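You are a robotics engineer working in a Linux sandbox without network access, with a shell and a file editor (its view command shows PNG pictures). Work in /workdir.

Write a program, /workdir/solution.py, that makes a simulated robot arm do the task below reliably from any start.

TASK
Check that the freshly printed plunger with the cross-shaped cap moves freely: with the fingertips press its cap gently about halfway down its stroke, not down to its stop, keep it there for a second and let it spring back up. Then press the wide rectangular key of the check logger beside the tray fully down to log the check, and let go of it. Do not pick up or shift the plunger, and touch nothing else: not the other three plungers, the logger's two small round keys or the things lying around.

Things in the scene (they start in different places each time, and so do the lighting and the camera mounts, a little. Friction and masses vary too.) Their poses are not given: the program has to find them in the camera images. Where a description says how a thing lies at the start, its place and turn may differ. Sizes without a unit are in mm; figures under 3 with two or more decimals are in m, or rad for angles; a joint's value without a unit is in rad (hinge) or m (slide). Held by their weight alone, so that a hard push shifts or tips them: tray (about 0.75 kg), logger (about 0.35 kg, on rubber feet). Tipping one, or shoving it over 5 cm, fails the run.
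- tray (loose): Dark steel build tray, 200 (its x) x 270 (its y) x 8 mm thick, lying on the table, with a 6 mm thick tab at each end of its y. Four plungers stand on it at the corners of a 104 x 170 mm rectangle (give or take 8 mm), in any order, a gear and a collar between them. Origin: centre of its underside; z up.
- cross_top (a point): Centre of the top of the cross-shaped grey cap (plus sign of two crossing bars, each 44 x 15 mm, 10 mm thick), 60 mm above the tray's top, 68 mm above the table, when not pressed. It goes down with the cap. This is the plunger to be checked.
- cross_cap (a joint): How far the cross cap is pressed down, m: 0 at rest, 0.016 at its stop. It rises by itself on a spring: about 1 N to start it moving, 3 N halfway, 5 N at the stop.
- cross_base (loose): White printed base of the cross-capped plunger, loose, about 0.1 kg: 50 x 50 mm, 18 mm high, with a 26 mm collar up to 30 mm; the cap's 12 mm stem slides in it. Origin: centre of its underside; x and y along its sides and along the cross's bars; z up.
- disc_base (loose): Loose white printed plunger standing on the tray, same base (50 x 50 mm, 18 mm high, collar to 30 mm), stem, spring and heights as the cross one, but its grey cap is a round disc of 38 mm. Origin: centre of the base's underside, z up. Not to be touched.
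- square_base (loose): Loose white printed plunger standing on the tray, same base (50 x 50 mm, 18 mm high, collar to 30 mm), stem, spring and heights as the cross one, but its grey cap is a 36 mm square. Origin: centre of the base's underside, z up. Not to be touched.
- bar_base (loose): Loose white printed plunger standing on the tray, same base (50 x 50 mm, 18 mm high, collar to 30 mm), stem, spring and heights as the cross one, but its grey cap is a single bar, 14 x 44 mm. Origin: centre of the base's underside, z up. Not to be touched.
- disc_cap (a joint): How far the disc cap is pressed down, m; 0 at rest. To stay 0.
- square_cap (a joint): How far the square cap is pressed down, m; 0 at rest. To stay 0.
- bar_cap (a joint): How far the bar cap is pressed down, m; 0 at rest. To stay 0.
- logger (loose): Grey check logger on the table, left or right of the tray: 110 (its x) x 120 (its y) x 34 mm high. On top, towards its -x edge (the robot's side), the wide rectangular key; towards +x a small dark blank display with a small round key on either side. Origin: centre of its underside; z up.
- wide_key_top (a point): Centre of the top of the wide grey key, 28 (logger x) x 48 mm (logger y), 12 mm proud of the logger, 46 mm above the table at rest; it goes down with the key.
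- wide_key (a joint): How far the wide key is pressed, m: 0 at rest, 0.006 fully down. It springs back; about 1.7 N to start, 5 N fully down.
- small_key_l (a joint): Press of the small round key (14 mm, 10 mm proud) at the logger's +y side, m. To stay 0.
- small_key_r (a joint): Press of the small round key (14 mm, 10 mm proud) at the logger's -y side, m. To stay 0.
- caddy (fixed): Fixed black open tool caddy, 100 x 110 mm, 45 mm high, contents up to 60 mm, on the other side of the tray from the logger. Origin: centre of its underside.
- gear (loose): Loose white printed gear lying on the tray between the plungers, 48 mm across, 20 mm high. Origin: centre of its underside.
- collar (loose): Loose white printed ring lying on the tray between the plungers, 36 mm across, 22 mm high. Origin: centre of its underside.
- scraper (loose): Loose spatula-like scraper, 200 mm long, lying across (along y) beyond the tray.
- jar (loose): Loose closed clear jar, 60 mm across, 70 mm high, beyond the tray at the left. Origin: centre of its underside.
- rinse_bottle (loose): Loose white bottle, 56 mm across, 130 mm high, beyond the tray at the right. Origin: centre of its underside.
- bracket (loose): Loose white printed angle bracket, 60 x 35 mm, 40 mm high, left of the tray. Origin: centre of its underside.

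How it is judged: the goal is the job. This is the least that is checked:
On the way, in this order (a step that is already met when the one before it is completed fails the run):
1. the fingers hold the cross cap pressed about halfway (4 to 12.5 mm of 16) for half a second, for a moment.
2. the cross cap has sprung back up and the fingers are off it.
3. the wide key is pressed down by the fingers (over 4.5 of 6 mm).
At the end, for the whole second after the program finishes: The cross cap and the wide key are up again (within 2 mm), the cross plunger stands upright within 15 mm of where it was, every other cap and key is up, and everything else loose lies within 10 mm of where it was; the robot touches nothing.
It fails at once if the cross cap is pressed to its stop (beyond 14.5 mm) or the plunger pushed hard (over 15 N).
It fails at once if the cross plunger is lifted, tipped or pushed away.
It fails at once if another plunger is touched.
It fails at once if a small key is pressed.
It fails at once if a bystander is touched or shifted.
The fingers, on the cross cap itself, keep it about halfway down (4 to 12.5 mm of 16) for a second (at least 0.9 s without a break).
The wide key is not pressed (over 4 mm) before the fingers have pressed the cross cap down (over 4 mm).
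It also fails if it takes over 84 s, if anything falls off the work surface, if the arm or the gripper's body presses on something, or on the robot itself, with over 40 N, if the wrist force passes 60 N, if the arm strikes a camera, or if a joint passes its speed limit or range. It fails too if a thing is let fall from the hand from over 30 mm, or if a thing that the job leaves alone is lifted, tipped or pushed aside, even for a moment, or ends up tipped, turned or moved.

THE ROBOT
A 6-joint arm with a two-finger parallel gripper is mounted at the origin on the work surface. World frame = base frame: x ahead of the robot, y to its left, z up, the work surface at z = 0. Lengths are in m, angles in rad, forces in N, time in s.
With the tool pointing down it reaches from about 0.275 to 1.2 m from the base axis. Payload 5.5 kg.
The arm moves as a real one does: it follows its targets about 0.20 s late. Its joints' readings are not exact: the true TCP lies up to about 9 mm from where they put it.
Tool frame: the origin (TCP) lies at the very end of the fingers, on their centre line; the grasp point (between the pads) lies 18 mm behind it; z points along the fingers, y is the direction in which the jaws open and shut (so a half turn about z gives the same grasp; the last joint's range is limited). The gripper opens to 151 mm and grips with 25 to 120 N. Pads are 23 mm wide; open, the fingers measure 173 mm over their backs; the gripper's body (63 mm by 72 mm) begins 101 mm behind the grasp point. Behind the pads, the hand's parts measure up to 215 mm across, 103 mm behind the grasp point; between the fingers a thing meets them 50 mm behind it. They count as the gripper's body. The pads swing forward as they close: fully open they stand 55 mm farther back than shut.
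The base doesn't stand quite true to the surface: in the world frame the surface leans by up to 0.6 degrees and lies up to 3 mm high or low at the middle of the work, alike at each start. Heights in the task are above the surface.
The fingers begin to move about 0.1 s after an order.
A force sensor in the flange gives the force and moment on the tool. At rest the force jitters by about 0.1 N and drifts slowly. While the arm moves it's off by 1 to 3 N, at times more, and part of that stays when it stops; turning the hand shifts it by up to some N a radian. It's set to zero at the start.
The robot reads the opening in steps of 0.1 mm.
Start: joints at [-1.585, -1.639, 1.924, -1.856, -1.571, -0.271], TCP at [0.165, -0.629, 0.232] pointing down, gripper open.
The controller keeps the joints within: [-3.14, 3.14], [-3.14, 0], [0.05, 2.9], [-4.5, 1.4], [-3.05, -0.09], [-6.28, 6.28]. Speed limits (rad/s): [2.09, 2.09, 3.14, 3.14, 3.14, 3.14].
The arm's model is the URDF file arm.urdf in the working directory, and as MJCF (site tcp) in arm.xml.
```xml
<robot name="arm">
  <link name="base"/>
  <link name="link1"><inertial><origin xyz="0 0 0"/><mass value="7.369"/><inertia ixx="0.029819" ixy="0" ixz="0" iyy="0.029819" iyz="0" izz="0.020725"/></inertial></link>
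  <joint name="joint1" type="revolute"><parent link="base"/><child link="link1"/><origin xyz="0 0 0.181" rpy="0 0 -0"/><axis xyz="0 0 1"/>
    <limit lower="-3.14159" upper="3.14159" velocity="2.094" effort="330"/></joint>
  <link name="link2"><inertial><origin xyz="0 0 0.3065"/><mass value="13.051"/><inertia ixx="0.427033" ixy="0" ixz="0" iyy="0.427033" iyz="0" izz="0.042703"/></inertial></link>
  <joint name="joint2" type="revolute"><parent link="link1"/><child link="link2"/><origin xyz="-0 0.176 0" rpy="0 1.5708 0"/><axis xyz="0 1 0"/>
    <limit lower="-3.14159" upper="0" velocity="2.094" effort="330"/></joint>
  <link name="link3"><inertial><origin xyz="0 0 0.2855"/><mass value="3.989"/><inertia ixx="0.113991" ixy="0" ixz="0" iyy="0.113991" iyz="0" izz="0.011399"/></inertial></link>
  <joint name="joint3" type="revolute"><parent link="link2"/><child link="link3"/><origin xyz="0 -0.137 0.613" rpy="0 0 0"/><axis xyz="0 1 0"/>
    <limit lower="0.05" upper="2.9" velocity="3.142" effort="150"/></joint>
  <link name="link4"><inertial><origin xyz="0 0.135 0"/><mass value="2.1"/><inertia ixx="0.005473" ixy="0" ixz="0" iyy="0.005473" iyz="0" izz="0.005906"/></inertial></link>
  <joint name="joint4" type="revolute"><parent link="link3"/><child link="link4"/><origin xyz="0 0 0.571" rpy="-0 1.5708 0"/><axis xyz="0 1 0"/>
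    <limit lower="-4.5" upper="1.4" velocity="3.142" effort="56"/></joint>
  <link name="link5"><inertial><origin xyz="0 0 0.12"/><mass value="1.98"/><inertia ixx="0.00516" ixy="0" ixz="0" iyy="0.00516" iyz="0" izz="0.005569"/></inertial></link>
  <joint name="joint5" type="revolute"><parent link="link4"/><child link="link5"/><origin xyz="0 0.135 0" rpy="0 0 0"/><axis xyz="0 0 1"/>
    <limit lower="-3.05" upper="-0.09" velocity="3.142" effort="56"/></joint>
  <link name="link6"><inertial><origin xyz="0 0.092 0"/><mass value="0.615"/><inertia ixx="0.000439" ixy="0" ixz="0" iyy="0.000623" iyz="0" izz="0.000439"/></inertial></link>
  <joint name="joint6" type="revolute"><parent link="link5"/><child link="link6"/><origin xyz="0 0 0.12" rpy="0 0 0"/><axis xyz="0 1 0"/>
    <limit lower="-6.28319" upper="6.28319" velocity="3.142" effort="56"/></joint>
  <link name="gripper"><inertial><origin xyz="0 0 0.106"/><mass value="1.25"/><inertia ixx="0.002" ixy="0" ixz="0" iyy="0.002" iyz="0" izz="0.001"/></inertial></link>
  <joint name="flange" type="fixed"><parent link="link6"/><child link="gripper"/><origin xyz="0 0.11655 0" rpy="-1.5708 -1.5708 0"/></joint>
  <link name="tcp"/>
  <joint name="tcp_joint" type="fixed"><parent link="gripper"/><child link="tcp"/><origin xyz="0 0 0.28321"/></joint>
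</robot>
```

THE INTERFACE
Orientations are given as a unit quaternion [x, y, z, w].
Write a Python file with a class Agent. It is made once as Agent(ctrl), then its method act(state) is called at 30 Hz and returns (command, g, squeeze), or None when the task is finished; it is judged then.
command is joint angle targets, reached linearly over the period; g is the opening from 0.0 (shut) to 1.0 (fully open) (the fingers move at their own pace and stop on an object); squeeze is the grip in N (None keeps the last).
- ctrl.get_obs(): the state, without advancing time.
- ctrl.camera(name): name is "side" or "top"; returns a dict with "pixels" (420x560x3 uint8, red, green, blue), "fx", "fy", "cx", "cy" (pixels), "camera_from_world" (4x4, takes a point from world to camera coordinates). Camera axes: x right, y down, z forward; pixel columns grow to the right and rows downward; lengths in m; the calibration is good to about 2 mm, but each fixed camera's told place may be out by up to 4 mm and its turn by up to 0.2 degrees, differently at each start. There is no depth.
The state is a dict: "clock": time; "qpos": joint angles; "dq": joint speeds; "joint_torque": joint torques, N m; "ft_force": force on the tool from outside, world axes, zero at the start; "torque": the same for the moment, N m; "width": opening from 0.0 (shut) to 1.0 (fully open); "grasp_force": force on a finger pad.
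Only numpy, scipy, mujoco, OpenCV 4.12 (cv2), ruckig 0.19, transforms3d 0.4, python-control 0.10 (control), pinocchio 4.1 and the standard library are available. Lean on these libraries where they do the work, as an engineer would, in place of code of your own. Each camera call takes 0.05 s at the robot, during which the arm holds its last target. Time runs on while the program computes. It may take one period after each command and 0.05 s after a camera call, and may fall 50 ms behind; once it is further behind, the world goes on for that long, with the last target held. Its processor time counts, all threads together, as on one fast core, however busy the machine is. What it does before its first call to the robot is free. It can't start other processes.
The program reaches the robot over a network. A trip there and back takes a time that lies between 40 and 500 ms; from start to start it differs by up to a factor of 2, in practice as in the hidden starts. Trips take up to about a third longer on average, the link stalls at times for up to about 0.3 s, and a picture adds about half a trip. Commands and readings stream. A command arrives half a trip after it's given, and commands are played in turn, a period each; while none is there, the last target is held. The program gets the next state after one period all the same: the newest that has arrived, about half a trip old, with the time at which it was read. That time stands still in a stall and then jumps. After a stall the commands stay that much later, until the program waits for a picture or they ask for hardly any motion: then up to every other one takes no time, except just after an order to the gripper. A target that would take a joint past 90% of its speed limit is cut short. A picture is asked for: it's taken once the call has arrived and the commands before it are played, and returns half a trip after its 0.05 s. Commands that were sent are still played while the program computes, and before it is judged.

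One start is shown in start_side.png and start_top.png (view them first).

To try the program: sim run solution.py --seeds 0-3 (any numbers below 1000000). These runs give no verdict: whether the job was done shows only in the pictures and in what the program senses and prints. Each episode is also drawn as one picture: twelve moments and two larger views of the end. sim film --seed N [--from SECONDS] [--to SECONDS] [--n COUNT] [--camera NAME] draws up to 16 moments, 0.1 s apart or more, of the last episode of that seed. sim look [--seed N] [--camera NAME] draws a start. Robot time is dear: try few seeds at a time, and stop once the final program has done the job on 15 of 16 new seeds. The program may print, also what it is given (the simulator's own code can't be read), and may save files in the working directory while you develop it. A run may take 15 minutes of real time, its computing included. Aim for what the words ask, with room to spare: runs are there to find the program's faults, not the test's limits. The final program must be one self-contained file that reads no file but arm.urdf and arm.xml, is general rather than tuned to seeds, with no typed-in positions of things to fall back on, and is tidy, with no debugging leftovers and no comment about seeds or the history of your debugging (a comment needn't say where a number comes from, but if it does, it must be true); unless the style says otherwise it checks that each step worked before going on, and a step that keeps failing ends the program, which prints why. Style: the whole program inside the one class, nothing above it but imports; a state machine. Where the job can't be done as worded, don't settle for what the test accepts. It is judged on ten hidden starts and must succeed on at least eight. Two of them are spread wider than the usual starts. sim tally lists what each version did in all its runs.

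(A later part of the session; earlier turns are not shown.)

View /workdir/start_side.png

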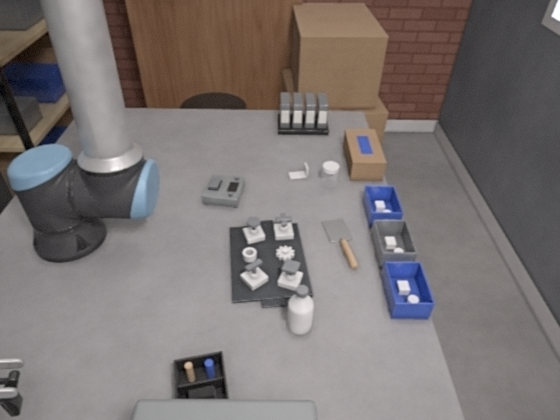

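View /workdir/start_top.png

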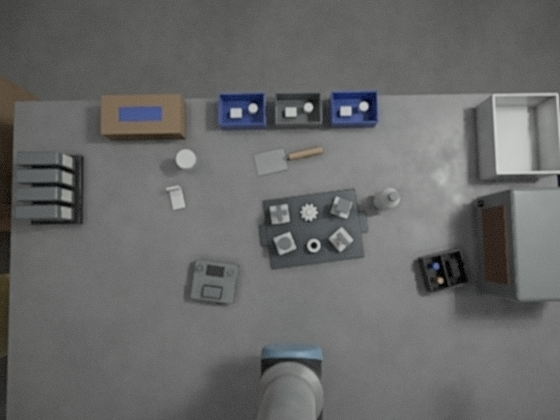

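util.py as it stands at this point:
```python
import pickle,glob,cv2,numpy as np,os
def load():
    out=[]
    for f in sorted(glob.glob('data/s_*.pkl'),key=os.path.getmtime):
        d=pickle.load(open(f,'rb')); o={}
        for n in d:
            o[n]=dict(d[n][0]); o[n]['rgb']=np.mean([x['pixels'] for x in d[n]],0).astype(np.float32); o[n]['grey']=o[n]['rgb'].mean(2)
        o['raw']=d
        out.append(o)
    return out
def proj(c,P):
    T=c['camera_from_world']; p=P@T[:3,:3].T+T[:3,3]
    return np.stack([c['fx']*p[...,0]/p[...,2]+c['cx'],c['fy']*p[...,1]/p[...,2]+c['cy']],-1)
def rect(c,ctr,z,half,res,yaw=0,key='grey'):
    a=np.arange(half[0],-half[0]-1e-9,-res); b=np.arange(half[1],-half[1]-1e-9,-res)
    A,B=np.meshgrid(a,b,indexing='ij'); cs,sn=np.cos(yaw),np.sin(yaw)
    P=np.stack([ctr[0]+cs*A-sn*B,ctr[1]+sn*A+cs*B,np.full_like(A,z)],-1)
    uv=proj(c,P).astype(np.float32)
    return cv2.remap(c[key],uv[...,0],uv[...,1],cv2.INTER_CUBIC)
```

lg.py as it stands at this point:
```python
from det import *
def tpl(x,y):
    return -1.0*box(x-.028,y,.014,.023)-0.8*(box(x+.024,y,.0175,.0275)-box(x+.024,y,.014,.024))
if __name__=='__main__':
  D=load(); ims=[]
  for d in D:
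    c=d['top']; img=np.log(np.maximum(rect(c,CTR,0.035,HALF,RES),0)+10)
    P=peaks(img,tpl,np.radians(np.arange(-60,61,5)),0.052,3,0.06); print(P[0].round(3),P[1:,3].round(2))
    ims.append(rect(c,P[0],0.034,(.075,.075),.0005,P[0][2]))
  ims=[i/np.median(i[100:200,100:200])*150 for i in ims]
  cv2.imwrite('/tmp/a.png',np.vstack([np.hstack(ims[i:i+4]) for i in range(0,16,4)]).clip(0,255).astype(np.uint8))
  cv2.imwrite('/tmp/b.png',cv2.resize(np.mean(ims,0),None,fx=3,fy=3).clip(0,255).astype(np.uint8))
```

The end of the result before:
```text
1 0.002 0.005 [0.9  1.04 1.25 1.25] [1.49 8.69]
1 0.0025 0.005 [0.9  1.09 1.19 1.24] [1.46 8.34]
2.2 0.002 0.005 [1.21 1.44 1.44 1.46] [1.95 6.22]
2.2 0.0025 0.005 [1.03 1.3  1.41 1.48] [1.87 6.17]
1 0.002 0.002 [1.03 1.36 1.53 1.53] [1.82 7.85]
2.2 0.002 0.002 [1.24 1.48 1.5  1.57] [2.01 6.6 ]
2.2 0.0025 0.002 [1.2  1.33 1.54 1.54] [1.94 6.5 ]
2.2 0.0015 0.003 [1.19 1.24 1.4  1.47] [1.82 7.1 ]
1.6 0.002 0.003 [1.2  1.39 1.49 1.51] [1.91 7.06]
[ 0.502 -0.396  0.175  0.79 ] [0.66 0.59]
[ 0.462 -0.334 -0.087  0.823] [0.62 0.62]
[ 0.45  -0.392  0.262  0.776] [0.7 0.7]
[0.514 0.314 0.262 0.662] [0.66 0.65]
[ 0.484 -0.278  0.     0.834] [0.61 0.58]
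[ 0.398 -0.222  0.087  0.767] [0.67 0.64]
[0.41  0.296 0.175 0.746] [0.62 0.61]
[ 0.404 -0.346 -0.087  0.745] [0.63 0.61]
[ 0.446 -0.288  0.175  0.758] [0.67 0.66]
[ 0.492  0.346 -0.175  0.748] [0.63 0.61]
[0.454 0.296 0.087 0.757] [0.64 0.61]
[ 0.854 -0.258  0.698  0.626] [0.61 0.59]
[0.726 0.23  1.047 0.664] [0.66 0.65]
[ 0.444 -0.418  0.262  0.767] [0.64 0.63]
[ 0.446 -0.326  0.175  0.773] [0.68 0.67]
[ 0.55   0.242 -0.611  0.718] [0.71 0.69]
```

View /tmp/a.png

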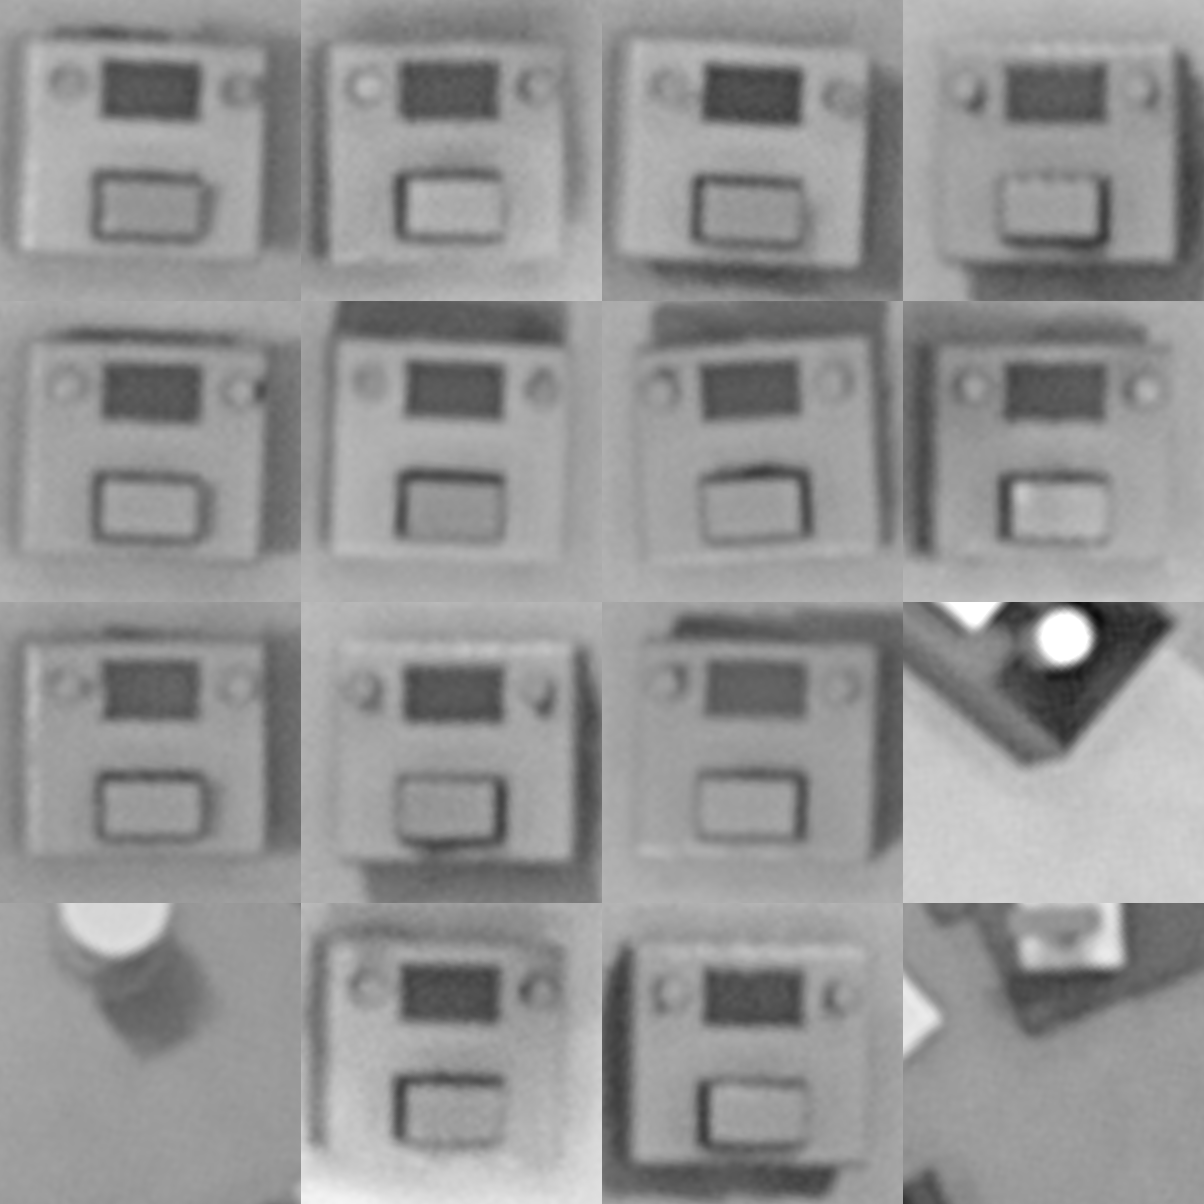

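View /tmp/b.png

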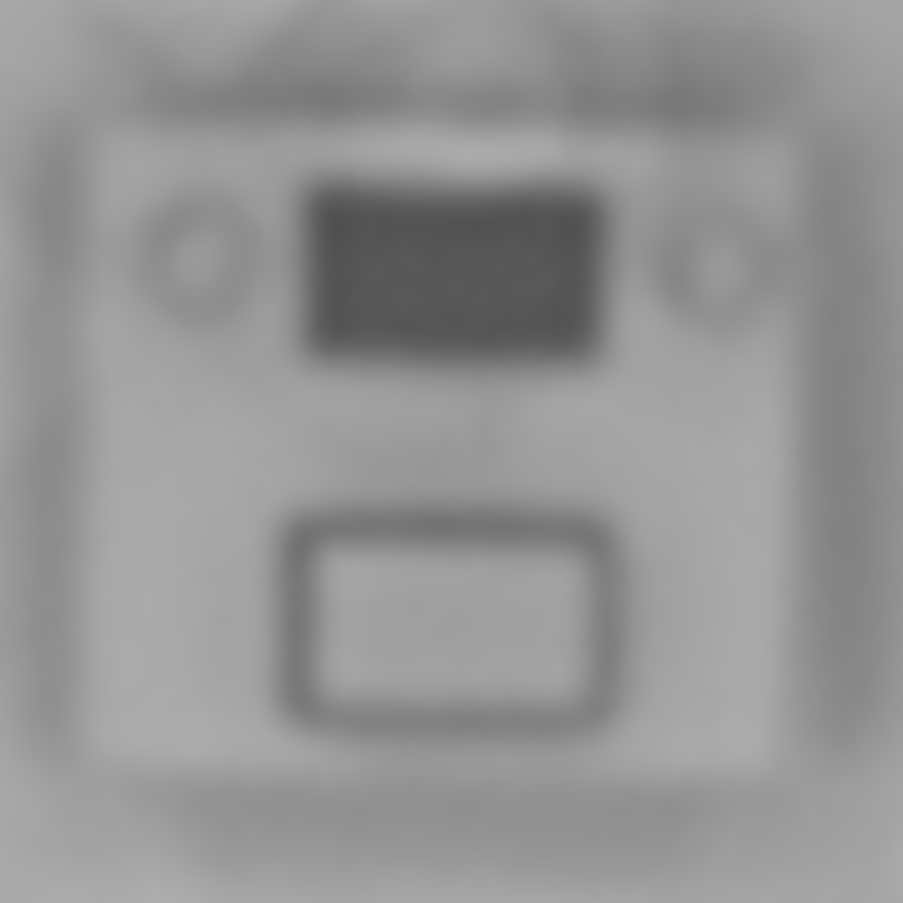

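```bash
cd /workdir; cat > solution.py <<'E'
import itertools

import cv2
import mujoco
import numpy as np
from ruckig import InputParameter, Ruckig, Trajectory
from scipy.optimize import least_squares
from scipy.spatial.transform import Rotation
from scipy.special import ndtr


class Agent:
    DT = 1 / 30

    # Heights above the table and layout of the parts, m.
    TRAY_TOP, BASE_TOP, COLLAR_TOP, CAP_UNDERSIDE, CAP_TOP = 0.008, 0.026, 0.038, 0.058, 0.068
    LOGGER_TOP, KEY_TOP = 0.034, 0.046
    PLUNGER_SPACING = (0.104, 0.170)
    DISPLAY_X, KEY_X = 0.030, -0.028  # in the logger's frame, measured in pictures
    CAPS = ("cross", "disc", "square", "bar_x", "bar_y")

    MAP_STEP = 0.002
    BLUR = 0.002

    def __init__(self, ctrl):
        cv2.setNumThreads(1)
        self.ctrl = ctrl
        self.model = mujoco.MjModel.from_xml_path("arm.xml")
        self.data = mujoco.MjData(self.model)
        self.site = self.model.site("tcp").id

    # ---------------------------------------------------------------- kinematics

    def forward(self, q):
        """TCP position and rotation matrix at joint angles q."""
        self.data.qpos[:] = q
        mujoco.mj_kinematics(self.model, self.data)
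        return self.data.site_xpos[self.site].copy(), self.data.site_xmat[self.site].reshape(3, 3).copy()

    def inverse(self, pose, q):
        """Joint angles near q for pose = (radius, azimuth, height, yaw), fingers pointing down."""
        radius, azimuth, height, yaw = pose
        goal = np.array([radius * np.cos(azimuth), radius * np.sin(azimuth), height])
        turn = Rotation.from_euler("xz", [np.pi, yaw]).as_matrix()
        jac = np.zeros((6, 6))
        for _ in range(10):
            position, rotation = self.forward(q)
            error = np.r_[goal - position, Rotation.from_matrix(turn @ rotation.T).as_rotvec()]
            if np.abs(error).max() < 1e-6:
                break
            mujoco.mj_comPos(self.model, self.data)
            mujoco.mj_jacSite(self.model, self.data, jac[:3], jac[3:], self.site)
            q = q + np.linalg.solve(jac, error)
        return q

    # ---------------------------------------------------------------- vision

    @staticmethod
    def box(xy, half_x, half_y, centre_x=0.0):
        """Signed distance to a rectangle, negative inside."""
        return np.maximum(np.abs(xy[..., 0] - centre_x) - half_x, np.abs(xy[..., 1]) - half_y)

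    @staticmethod
    def circle(xy, radius):
        return np.hypot(xy[..., 0], xy[..., 1]) - radius

    @staticmethod
    def axes(yaw):
        return np.array([[np.cos(yaw), -np.sin(yaw)], [np.sin(yaw), np.cos(yaw)]])

    def cover(self, distance):
        """Share of a blurred pixel covered by a shape at this signed distance."""
        return ndtr(-distance / self.BLUR)

    def cap_outline(self, cap, xy):
        if cap == "cross":
            return np.minimum(self.box(xy, 0.022, 0.0075), self.box(xy, 0.0075, 0.022))
        if cap == "disc":
            return self.circle(xy, 0.019)
        halves = {"square": (0.018, 0.018), "bar_x": (0.022, 0.007), "bar_y": (0.007, 0.022)}
        return self.box(xy, *halves[cap])

    def make_view(self, shots):
        """Average the shots; each pixel's ray meets height z at foot + z * slope."""
        view = dict(shots[-1])
        view["grey"] = np.mean([shot["pixels"] for shot in shots], axis=(0, 3)).astype(np.float32)
        v, u = np.indices(view["grey"].shape)
        world = np.linalg.inv(view["camera_from_world"])
        rays = np.dstack([(u - view["cx"]) / view["fx"], (v - view["cy"]) / view["fy"], np.ones(u.shape)])
        rays = rays @ world[:3, :3].T
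        view["slope"] = rays[..., :2] / rays[..., 2:]
        view["foot"] = world[:2, 3] - world[2, 3] * view["slope"]
        return view

    def match(self, view, height, template, size, yaws, count):
        """The best separate matches (x, y, yaw, score) of a template lying flat at this height."""
        seen = view["foot"] + height * view["slope"]
        xs, ys = (np.arange(seen[..., i].min(), seen[..., i].max(), self.MAP_STEP) for i in (0, 1))
        points = np.dstack(np.meshgrid(xs, ys, [height], indexing="ij"))
        local = points @ view["camera_from_world"][:3, :3].T + view["camera_from_world"][:3, 3]
        uv = local[..., :2] / local[..., 2:] * [view["fx"], view["fy"]] + [view["cx"], view["cy"]]
        plane = cv2.remap(np.log(view["grey"] + 10), uv.astype(np.float32), None, cv2.INTER_LINEAR)
        plane -= plane.mean()

        half = round(size / self.MAP_STEP)
        offsets = np.moveaxis(np.mgrid[-half:half + 1, -half:half + 1], 0, -1) * self.MAP_STEP
        window = (self.circle(offsets, size) < 0).astype(np.float32)
        window /= window.sum()
        variance = cv2.filter2D(plane ** 2, -1, window) - cv2.filter2D(plane, -1, window) ** 2
        spread = np.sqrt(np.maximum(variance, 0.05 ** 2))
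        scores = []
        for yaw in yaws:
            pattern = template(offsets @ self.axes(yaw))
            pattern -= np.sum(window * pattern)
            pattern /= np.sqrt(np.sum(window * pattern ** 2))
            scores.append(cv2.filter2D(plane, -1, (window * pattern).astype(np.float32)) / spread)
        scores = np.array(scores)
        best, found = scores.max(axis=0), []
        for _ in range(count):
            i, j = np.unravel_index(best.argmax(), best.shape)
            found.append((xs[i], ys[j], yaws[scores[:, i, j].argmax()], best[i, j]))
            cv2.circle(best, (int(j), int(i)), round(0.045 / self.MAP_STEP), -1, -1)
        return np.array(found)

    def patch(self, view, pose, height, half_x, half_y):
        """Rays and linear brightness of the pixels that see a rectangle at this pose and height."""
        local = (view["foot"] + height * view["slope"] - pose[:2]) @ self.axes(pose[2])
        inside = self.box(local, half_x, half_y) < 0
        return view["foot"][inside], view["slope"][inside], (view["grey"][inside] / 255.0) ** 2.2

    def misfit(self, pose, patch, draw):
        """What is left of a patch after the layers drawn at this pose are given their best brightness."""
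        foot, slope, brightness = patch
        axes = self.axes(pose[2])
        foot, slope = (foot - pose[:2]) @ axes, slope @ axes
        layers = np.array(draw(lambda z: foot + z * slope, axes))
        levels = np.linalg.solve(layers @ layers.T + 1e-4 * np.eye(len(layers)), layers @ brightness)
        return (levels @ layers - brightness) / np.std(brightness)

    def fit(self, pose, patch, draw):
        """The refined pose and the share of the patch's variance that stays unexplained."""
        result = least_squares(self.misfit, pose[:3], args=(patch, draw), x_scale=[1, 1, 50], max_nfev=8)
        return result.x, np.mean(result.fun ** 2)

    def plunger_drawing(self, cap, light=None):
        """Layers of a plunger; light is the run per unit of rise of a ray towards the lamp."""
        def draw(at, axes):
            top = self.cover(self.cap_outline(cap, at(self.CAP_TOP)))
            whole_cap = np.maximum(top, self.cover(self.cap_outline(cap, at(self.CAP_UNDERSIDE))))
            deck = at(self.BASE_TOP)
            base = self.cover(self.box(deck, 0.025, 0.025))
            whole_base = np.maximum(base, self.cover(self.box(at(self.TRAY_TOP), 0.025, 0.025)))
            collar = self.cover(np.minimum(self.circle(at(self.COLLAR_TOP), 0.013), self.circle(deck, 0.013)))
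            below = [base, whole_base - base, 1 - whole_base, collar]
            if light is not None:
                run = light @ axes
                casters = [self.cap_outline(cap, deck + run * (z - self.BASE_TOP))
                           for z in (self.CAP_UNDERSIDE, self.CAP_TOP)]
                casters += [self.circle(deck + run * rise, radius)
                            for rise, radius in ((0.006, 0.013), (0.012, 0.013), (0.020, 0.006), (0.027, 0.006))]
                below.append(base * self.cover(np.min(casters, axis=0)))
            return [top, whole_cap - top] + [(1 - whole_cap) * layer for layer in below]
        return draw

    def logger_drawing(self, at, _axes):
        """Layers of the logger's face: its shading, the display, the key's dark surround and the key."""
        face = at(self.LOGGER_TOP)
        key = self.cover(self.box(at(self.KEY_TOP), 0.014, 0.024, self.KEY_X))
        surround = (1 - key) * self.cover(self.box(face, 0.017, 0.027, self.KEY_X))
        display = self.cover(self.box(face, 0.014, 0.025, self.DISPLAY_X))
        return [np.ones(len(face)), *(10 * face.T), display, surround, key]

    def find_bases(self, view):
        """Four white squares at the corners of the plungers' rectangle, or None."""
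        def template(xy):
            return self.cover(self.box(xy, 0.025, 0.025)) - 0.3 * self.cover(self.box(xy, 0.016, 0.016))

        def is_rectangle(group):
            spans = sorted(np.hypot(*(a - b)[:2]) for a, b in itertools.combinations(group, 2))
            return np.allclose(spans, np.repeat([*self.PLUNGER_SPACING, np.hypot(*self.PLUNGER_SPACING)], 2),
                               atol=0.04)

        found = self.match(view, self.BASE_TOP, template, 0.042, np.radians(np.arange(-45, 45, 10)), 12)
        groups = filter(is_rectangle, itertools.combinations(found, 4))
        return max(groups, key=lambda group: sum(base[3] for base in group), default=None)

    def find_cross(self, view):
        """Pose (x, y, yaw) of the cross-capped plunger, or None if it is not clear which it is."""
        bases = self.find_bases(view)
        if bases is None:
            return None
        patches = [self.patch(view, base, self.BASE_TOP, 0.028, 0.028) for base in bases]
        plain = [{cap: self.fit(base, patch, self.plunger_drawing(cap)) for cap in self.CAPS}
                 for base, patch in zip(bases, patches)]
        likely = [min(fits, key=lambda cap: fits[cap][1]) for fits in plain]

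        # A shadow can make one cap look like another, so find the lamp and fit again with shadows.
        def shadow_cost(light):
            return sum(np.log(np.mean(self.misfit(fits[cap][0], patch, self.plunger_drawing(cap, light)) ** 2))
                       for fits, cap, patch in zip(plain, likely, patches))

        light = min(map(np.array, itertools.product(np.linspace(-1.4, 1.4, 15), repeat=2)), key=shadow_cost)
        shaded = [[self.fit(fits[cap][0], patch, self.plunger_drawing(cap, light)) for cap in self.CAPS]
                  for fits, patch in zip(plain, patches)]
        cost = np.log([[unexplained for _, unexplained in fits] for fits in shaded])
        cost = np.c_[cost[:, :3], cost[:, 3:].min(axis=1)]

        # Each cap occurs once: score each plunger as the cross with the others sharing the rest.
        totals = [min(cost[order, range(4)].sum() for order in itertools.permutations(range(4)) if order[0] == i)
                  for i in range(4)]
        best, second = np.argsort(totals)[:2]
        pose, unexplained = shaded[best][0]
        self.dbg = (totals[second] - totals[best], unexplained, np.array(bases)[:, 3].min())
        return pose if totals[second] - totals[best] > 0.3 and unexplained < 0.4 else None

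    def find_key(self, view):
        """Pose (x, y, yaw) of the logger's wide key, or None."""
        def template(xy):
            rim = self.cover(self.box(xy, 0.017, 0.027, self.KEY_X)) - self.cover(self.box(xy, 0.014, 0.024, self.KEY_X))
            return -self.cover(self.box(xy, 0.014, 0.025, self.DISPLAY_X)) - 0.8 * rim

        found = self.match(view, self.LOGGER_TOP, template, 0.052, np.radians(np.arange(-80, 81, 8)), 6)
        fits = [self.fit(pose, self.patch(view, pose, self.LOGGER_TOP, 0.050, 0.034), self.logger_drawing)
                for pose in found]
        pose, unexplained = min(fits, key=lambda fit: fit[1])
        self.dbg2 = (found[:3, 3], np.array([f[1] for f in fits]))
        if unexplained > 0.3:
            return None
        return np.r_[pose[:2] + self.KEY_X * self.axes(pose[2])[:, 0], pose[2]]
E
cat > vtest.py <<'E'
from util import *
import solution,time,sys
np.set_printoptions(precision=3,suppress=True,linewidth=200)
a=solution.Agent(None); ims=[]
for k,d in list(enumerate(load()))[int(sys.argv[1]):]:
    t=time.process_time(); v=a.make_view(d['raw']['top']); c=a.find_cross(v); t1=time.process_time(); key=a.find_key(v)
    print(k,c,np.array(getattr(a,'dbg',0)),key,*getattr(a,'dbg2',[]),round(t1-t,2),round(time.process_time()-t1,2))
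    ims.append(np.hstack([rect(d['top'],p,z,(.04,.04),.0005,p[2]) if p is not None else np.zeros((161,161)) for p,z in ((c,.068),(key,.046))]))
while len(ims)%4: ims.append(ims[0]*0)
cv2.imwrite('/tmp/a.png',(1.3*np.vstack([np.hstack(ims[i:i+4]) for i in range(0,len(ims),4)])).clip(0,255).astype(np.uint8))
E
OMP_NUM_THREADS=1 python vtest.py 0
```

View /tmp/a.png

```text
0 [ 0.654 -0.188 -0.357] [1.741 0.042 0.869] [ 0.474 -0.398  0.135] [0.934 0.783 0.761] [0.109 0.144 0.29  0.359 0.278 0.375] 0.65 0.47
1 [0.605 0.024 0.323] [1.553 0.061 0.889] [ 0.434 -0.33  -0.09 ] [0.901 0.785 0.748] [0.079 0.353 0.207 0.109 0.22  0.288] 0.59 0.45
2 [ 0.501  0.008 -0.699] [2.42  0.065 0.887] [ 0.42  -0.396  0.206] [0.925 0.815 0.807] [0.093 0.145 0.277 0.336 0.27  0.382] 0.6 0.49
3 [ 0.633 -0.098  0.687] [2.557 0.056 0.896] [0.486 0.305 0.259] [0.828 0.801 0.79 ] [0.12  0.132 0.218 0.135 0.208 0.457] 0.61 0.47
4 [ 0.673  0.157 -0.506] [2.088 0.086 0.856] [ 0.456 -0.276 -0.044] [0.955 0.785 0.774] [0.111 0.211 0.148 0.199 0.171 0.457] 0.58 0.47
5 [ 0.521  0.168 -0.535] [1.464 0.095 0.891] [ 0.371 -0.224  0.05 ] [0.868 0.786 0.785] [0.051 0.135 0.229 0.086 0.136 0.091] 0.56 0.44
6 [ 0.469  0.057 -0.222] [1.493 0.134 0.916] [0.602 0.53  1.523] [0.874 0.776 0.772] [0.101 0.13  0.086 0.131 0.136 0.131] 0.55 0.43
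7 [ 0.575 -0.072 -0.012] [1.21  0.067 0.929] [0.602 0.527 1.525] [0.873 0.805 0.784] [0.076 0.205 0.294 0.069 0.161 0.237] 0.54 0.44
8 [0.633 0.122 0.552] [2.12  0.083 0.898] [ 0.42  -0.292  0.169] [0.902 0.79  0.787] [0.149 0.156 0.378 0.189 0.306 0.361] 0.55 0.44
9 [ 0.552  0.01  -0.763] [2.738 0.049 0.735] [ 0.399 -0.291 -0.207] [0.853 0.776 0.767] [0.113 0.186 0.14  0.101 0.051 0.294] 0.56 0.45
10 [ 0.64  -0.128 -0.724] [1.471 0.069 0.895] [0.428 0.293 0.062] [0.889 0.778 0.759] [0.061 0.239 0.453 0.071 0.089 0.183] 0.6 0.46
11 [ 0.704  0.12  -0.333] [1.929 0.071 0.871] [0.492 0.269 0.375] [0.796 0.783 0.762] [0.137 0.365 0.351 0.073 0.2   0.117] 0.6 0.48
12 [ 0.6    0.112 -0.621] [2.139 0.073 0.817] [0.459 0.302 0.03 ] [0.795 0.781 0.775] [0.161 0.363 0.227 0.261 0.095 0.266] 0.59 0.47
13 [ 0.541 -0.207  0.092] [1.689 0.103 0.766] [0.597 0.53  1.525] [0.905 0.811 0.774] [0.079 0.185 0.243 0.075 0.263 0.158] 0.57 0.48
14 [ 0.615 -0.086  0.399] [2.334 0.078 0.849] [ 0.417 -0.331  0.16 ] [0.899 0.812 0.764] [0.108 0.215 0.148 0.302 0.153 0.142] 0.58 0.44
15 [ 0.574  0.03  -0.01 ] [2.678 0.043 0.864] [ 0.478 -0.249 -0.153] [0.838 0.825 0.82 ] [0.105 0.306 0.182 0.297 0.146 0.255] 0.58 0.48
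```

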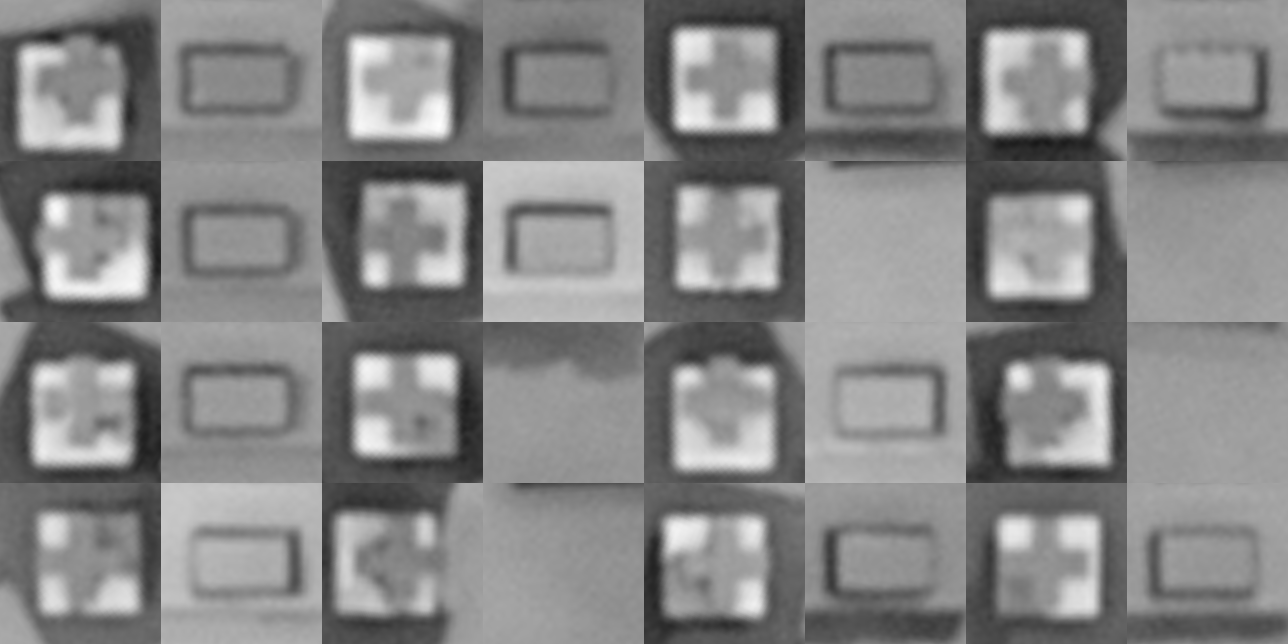

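```bash
cd /workdir; python - <<'E'
s=open('solution.py').read()
a=s.index('        half = round(size / self.MAP_STEP)'); b=s.index('        scores = np.array(scores)')
s=s[:a]+'''        half = round(np.hypot(*size) / self.MAP_STEP)
        offsets = np.moveaxis(np.mgrid[-half:half + 1, -half:half + 1], 0, -1) * self.MAP_STEP
        scores = []
        for yaw in yaws:
            xy = offsets @ self.axes(yaw)
            window = (self.box(xy, *size) < 0).astype(np.float32)
            window /= window.sum()
            pattern = template(xy)
            pattern -= np.sum(window * pattern)
            pattern /= np.sqrt(np.sum(window * pattern ** 2))
            variance = cv2.filter2D(plane ** 2, -1, window) - cv2.filter2D(plane, -1, window) ** 2
            response = cv2.filter2D(plane, -1, (window * pattern).astype(np.float32))
            scores.append(response / np.sqrt(np.maximum(variance, 0.05 ** 2)))
'''+s[b:]
s=s.replace("template, 0.042, np","template, (0.035, 0.035), np")
s=s.replace('''"""Layers of the logger's face: its shading, the display, the key's dark surround and the key."""''','''"""Layers of the logger's face: the housing, the display, the key's dark surround and the key."""''')
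s=s.replace("[np.ones(len(face)), *(10 * face.T), display","[np.ones(len(face)), display")
a=s.index('        found = self.match(view, self.LOGGER_TOP')
s=s[:a]+'''        candidates = []
        for match in self.match(view, self.LOGGER_TOP, template, (0.051, 0.034), np.radians(np.arange(-80, 81, 8)), 6):
            pose, whole = self.fit(match, self.patch(view, match, self.LOGGER_TOP, 0.051, 0.034), self.logger_drawing)
            key = np.r_[pose[:2] + self.KEY_X * self.axes(pose[2])[:, 0], pose[2]]
            around_key = self.misfit(pose, self.patch(view, key, self.LOGGER_TOP, 0.022, 0.034), self.logger_drawing)
            candidates.append((whole + np.mean(around_key ** 2), key))
        unexplained, key = min(candidates, key=lambda candidate: candidate[0])
        self.dbg2 = (np.array([f[0] for f in candidates]),)
        return key if unexplained < 0.9 else None
'''
open('solution.py','w').write(s)
E
OMP_NUM_THREADS=1 python vtest.py 0
```

View /tmp/a.png

```text
0 [ 0.654 -0.188 -0.353] [1.728 0.043 0.861] [ 0.474 -0.399  0.133] [0.568 1.718 1.76  1.301 1.193 1.617] 0.86 1.0
1 [0.605 0.024 0.323] [1.553 0.061 0.89 ] [ 0.434 -0.33  -0.093] [0.224 1.126 1.091 1.128 1.436 1.07 ] 0.81 0.8
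2 [ 0.501  0.008 -0.699] [2.42  0.065 0.883] [ 0.42  -0.397  0.207] [0.468 1.184 1.651 1.773 1.762 1.379] 0.8 0.77
3 [ 0.633 -0.098  0.687] [2.557 0.056 0.888] [0.485 0.305 0.259] [0.481 1.254 1.368 1.106 1.165 1.004] 0.81 0.96
4 [ 0.673  0.157 -0.506] [2.088 0.086 0.843] [ 0.456 -0.276 -0.048] [0.394 1.147 1.015 1.177 1.099 1.365] 0.79 0.97
5 [ 0.521  0.168 -0.535] [1.464 0.095 0.881] [ 0.371 -0.224  0.05 ] [0.167 1.058 1.037 1.692 1.067 1.766] 0.77 0.99
6 [ 0.469  0.057 -0.222] [1.493 0.134 0.911] [0.384 0.289 0.238] [0.339 1.472 1.32  1.255 1.131 1.302] 0.8 0.98
7 [ 0.575 -0.072 -0.012] [1.21  0.067 0.921] [ 0.376 -0.343 -0.098] [0.24  1.46  1.269 1.275 1.408 1.036] 0.84 1.05
8 [0.633 0.122 0.552] [2.12  0.083 0.886] [ 0.419 -0.292  0.165] [0.466 1.131 1.228 1.335 1.408 1.376] 0.83 0.97
9 [ 0.552  0.01  -0.763] [2.738 0.049 0.764] [ 0.463  0.35  -0.18 ] [0.603 1.36  1.257 1.673 1.682 1.41 ] 0.81 0.97
10 [ 0.64  -0.128 -0.724] [1.471 0.069 0.887] [0.428 0.293 0.061] [0.189 1.563 1.149 1.197 1.289 1.332] 0.81 0.99
11 [ 0.704  0.12  -0.333] [1.929 0.071 0.86 ] None [1.29  1.424 1.437 1.804 1.874 1.798] 0.81 0.79
12 [ 0.6    0.112 -0.621] [2.139 0.073 0.802] None [1.501 1.223 1.559 1.339 1.325 1.368] 0.81 0.96
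13 [ 0.541 -0.207  0.092] [1.689 0.103 0.796] [ 0.417 -0.423  0.237] [0.324 1.511 1.225 1.266 1.121 1.281] 0.77 0.95
14 [ 0.615 -0.086  0.399] [2.334 0.078 0.844] [ 0.416 -0.331  0.154] [0.586 1.232 1.316 1.219 1.228 1.246] 0.78 0.78
15 [ 0.574  0.03  -0.01 ] [2.678 0.043 0.854] [ 0.478 -0.249 -0.152] [0.448 1.252 1.206 1.564 1.212 1.361] 0.8 0.96
```

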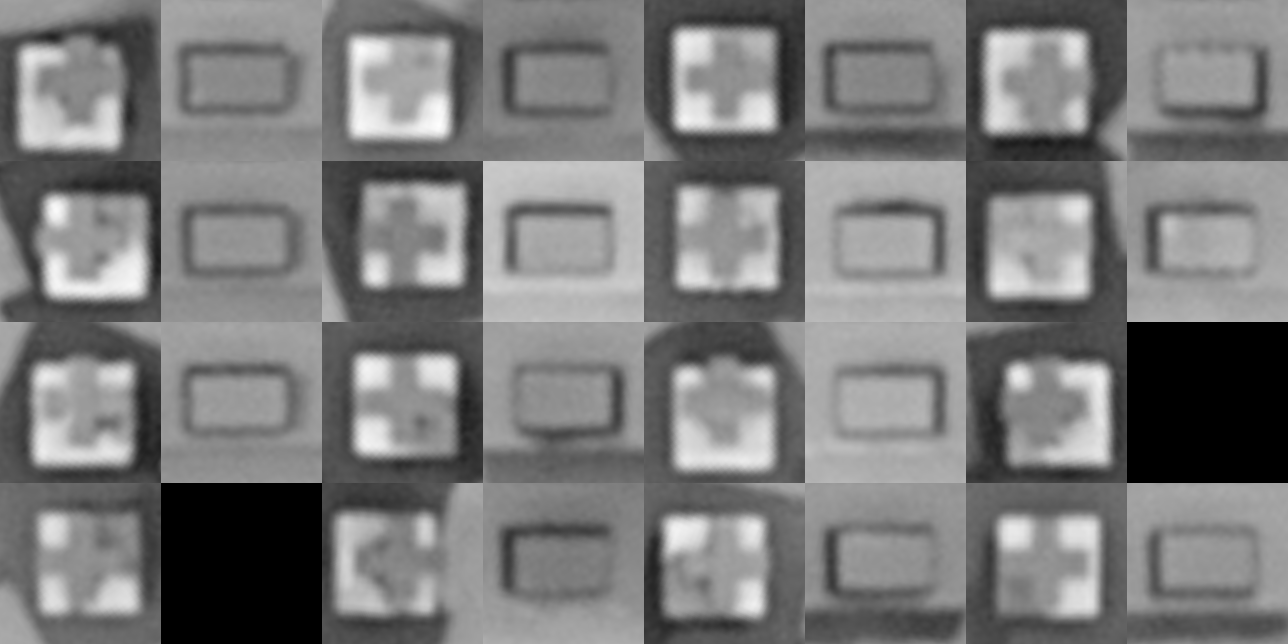

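```bash
cd /workdir; python -c "
from util import *
D=load()
ims=[rect(D[k]['top'],p,0.034,(.09,.09),.0004,key='rgb') for k,p in ((11,(.52,-.35)),(12,(.487,.30)),(9,(.49,.345)))]
ims2=[rect(D[k]['side'],p,0.034,(.09,.09),.0004,key='rgb') for k,p in ((11,(.52,-.35)),(12,(.487,.30)),(9,(.49,.345)))]
cv2.imwrite('/tmp/a.png',np.vstack([np.hstack(ims)*1.3,np.hstack(ims2)]).clip(0,255).astype(np.uint8)[...,::-1])"
```

View /tmp/a.png

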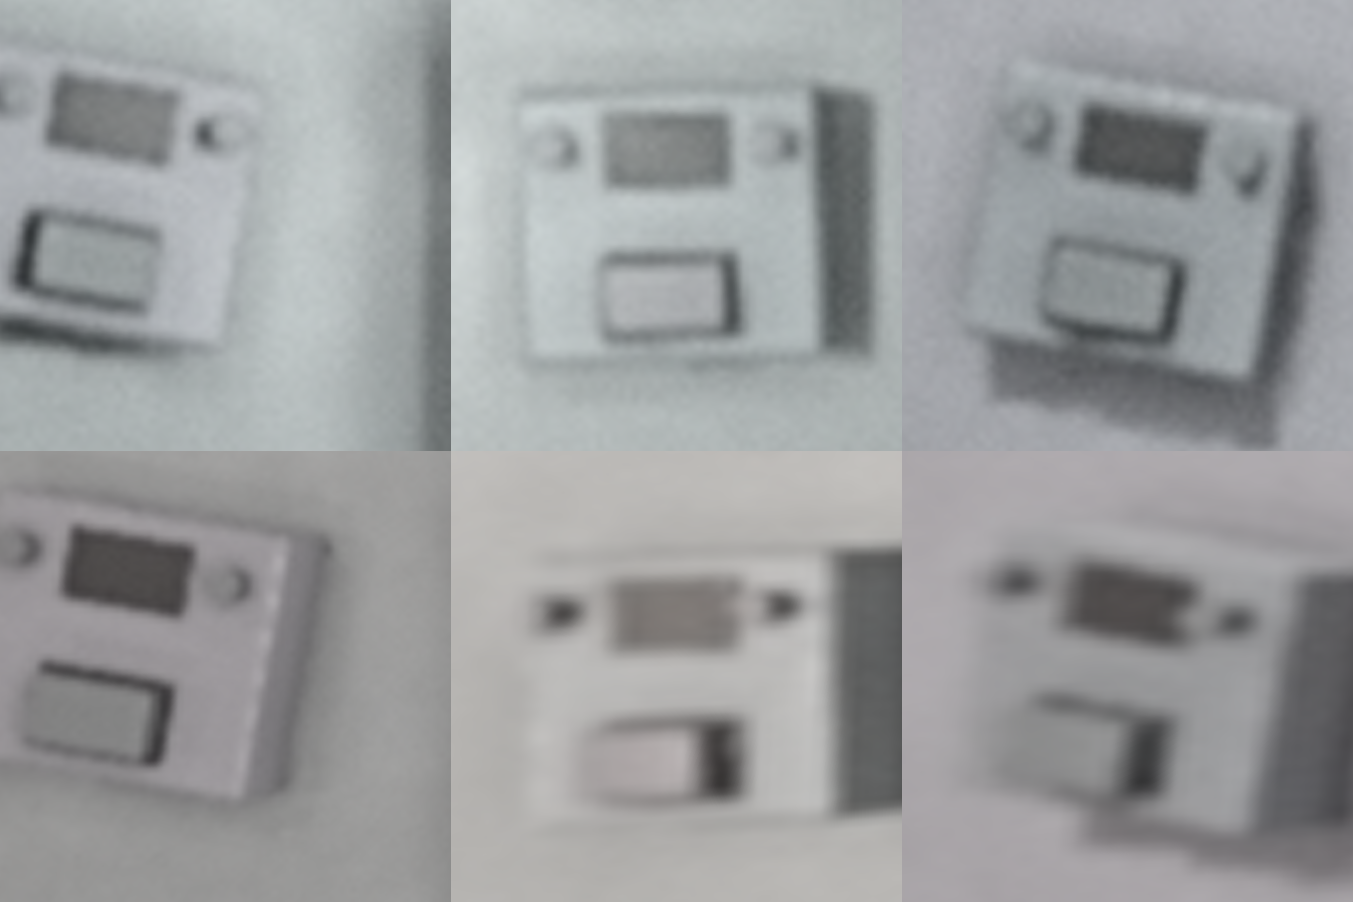

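```bash
cd /workdir; python - <<'E'
s=open('solution.py').read()
s=s.replace("        plane -= plane.mean()\n","        plane -= cv2.GaussianBlur(plane, None, grain / self.MAP_STEP)\n")
s=s.replace("            pattern = template(xy)\n","            pattern = template(xy)\n            pattern -= cv2.GaussianBlur(pattern, None, grain / self.MAP_STEP)\n")
s=s.replace("template, size, yaws, count)","template, size, grain, yaws, count)")
s=s.replace("(0.035, 0.035), np","(0.035, 0.035), 0.03, np")
s=s.replace("(0.051, 0.034), np.radians(np.arange(-80, 81, 8)), 6)","(0.049, 0.033), 0.006, np.radians(np.arange(-78, 79, 6)), 10)")
s=s.replace("0.051, 0.034)","0.049, 0.033)").replace("0.022, 0.034)","0.020, 0.033)").replace("0.05 ** 2","0.02 ** 2").replace("- 0.8 * rim","- 1.5 * rim")
s=s.replace('''        surround = (1 - key) * self.cover(self.box(face, 0.017, 0.027, self.KEY_X))
''','''        wall = (1 - key) * self.cover(self.box(face, 0.014, 0.024, self.KEY_X))
        surround = (1 - key) * self.cover(self.box(face, 0.017, 0.027, self.KEY_X))
''').replace("display, surround, key]","display, surround, wall, key]")
s=s.replace("        candidates = []\n        for match in self.match(","        candidates = []; self.ms=[]\n        for match in self.match(").replace("            pose, whole =","            self.ms.append(match[3])\n            pose, whole =").replace("candidates]),)","candidates])[:1],np.min([f[0] for f in candidates[1:]]).round(2),np.array(self.ms[:2]))")
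open('solution.py','w').write(s)
E
OMP_NUM_THREADS=1 python vtest.py 0
```

```text
0 [ 0.654 -0.188 -0.357] [1.741 0.042 0.842] [ 0.55  -0.132 -1.25 ] [0.519] 0.4 [0.781 0.451] 0.91 1.15
1 [0.605 0.024 0.322] [1.528 0.06  0.893] [ 0.434 -0.33  -0.091] [0.196] nan [0.794 0.446] 0.88 1.09
2 [ 0.501  0.008 -0.699] [2.42  0.065 0.878] [ 0.42  -0.398  0.218] [0.353] 0.5 [0.814 0.45 ] 0.87 1.08
3 [ 0.633 -0.098  0.687] [2.557 0.056 0.891] [0.485 0.305 0.257] [0.4] 0.69 [0.75  0.452] 0.85 1.54
4 [ 0.673  0.157 -0.507] [2.045 0.082 0.878] [ 0.456 -0.276 -0.038] [0.363] 0.92 [0.856 0.421] 1.03 1.62
5 [ 0.521  0.168 -0.54 ] [1.49  0.085 0.895] [ 0.371 -0.224  0.049] [0.163] 0.69 [0.777 0.481] 1.0 1.69
6 [ 0.469  0.057 -0.222] [1.493 0.134 0.922] [0.384 0.289 0.236] [0.308] 1.07 [0.808 0.45 ] 1.02 1.35
7 [ 0.575 -0.072 -0.012] [1.21  0.067 0.905] [ 0.376 -0.343 -0.1  ] [0.206] 0.84 [0.798 0.504] 0.97 1.61
8 [0.633 0.122 0.555] [2.092 0.084 0.897] [ 0.419 -0.293  0.173] [0.435] 0.86 [0.826 0.466] 0.94 1.53
9 [ 0.552  0.01  -0.763] [2.738 0.049 0.845] [ 0.463  0.351 -0.186] [0.471] 0.79 [0.826 0.497] 0.93 1.46
10 [ 0.64  -0.128 -0.724] [1.471 0.069 0.878] [0.428 0.293 0.061] [0.164] 1.22 [0.808 0.453] 0.92 1.46
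11 [ 0.704  0.12  -0.333] [1.901 0.071 0.867] [ 0.506 -0.294 -0.179] [0.245] 0.78 [0.711 0.467] 0.91 1.22
12 [ 0.6    0.112 -0.621] [2.152 0.073 0.871] [0.459 0.302 0.025] [0.27] 0.73 [0.823 0.426] 0.92 1.43
13 [ 0.541 -0.207  0.092] [1.689 0.103 0.826] [ 0.417 -0.424  0.238] [0.275] 0.92 [0.779 0.423] 0.89 1.4
14 [ 0.615 -0.086  0.398] [2.324 0.077 0.875] [ 0.416 -0.331  0.165] [0.479] nan [0.782 0.419] 0.88 1.11
15 [ 0.574  0.03  -0.01 ] [2.678 0.043 0.861] [ 0.478 -0.249 -0.149] [0.377] 0.92 [0.817 0.467] 0.91 1.38
numpy/_core/_methods.py:222: RuntimeWarning: Degrees of freedom <= 0 for slice
  ret = _var(a, axis=axis, dtype=dtype, out=out, ddof=ddof,
numpy/_core/_methods.py:180: RuntimeWarning: invalid value encountered in divide
  arrmean = um.true_divide(arrmean, div, out=arrmean,
numpy/_core/_methods.py:214: RuntimeWarning: invalid value encountered in divide
  ret = ret.dtype.type(ret / rcount)
numpy/_core/fromnumeric.py:3860: RuntimeWarning: Mean of empty slice.
  return _methods._mean(a, axis=axis, dtype=dtype,
numpy/_core/_methods.py:144: RuntimeWarning: invalid value encountered in scalar divide
  ret = ret.dtype.type(ret / rcount)
```

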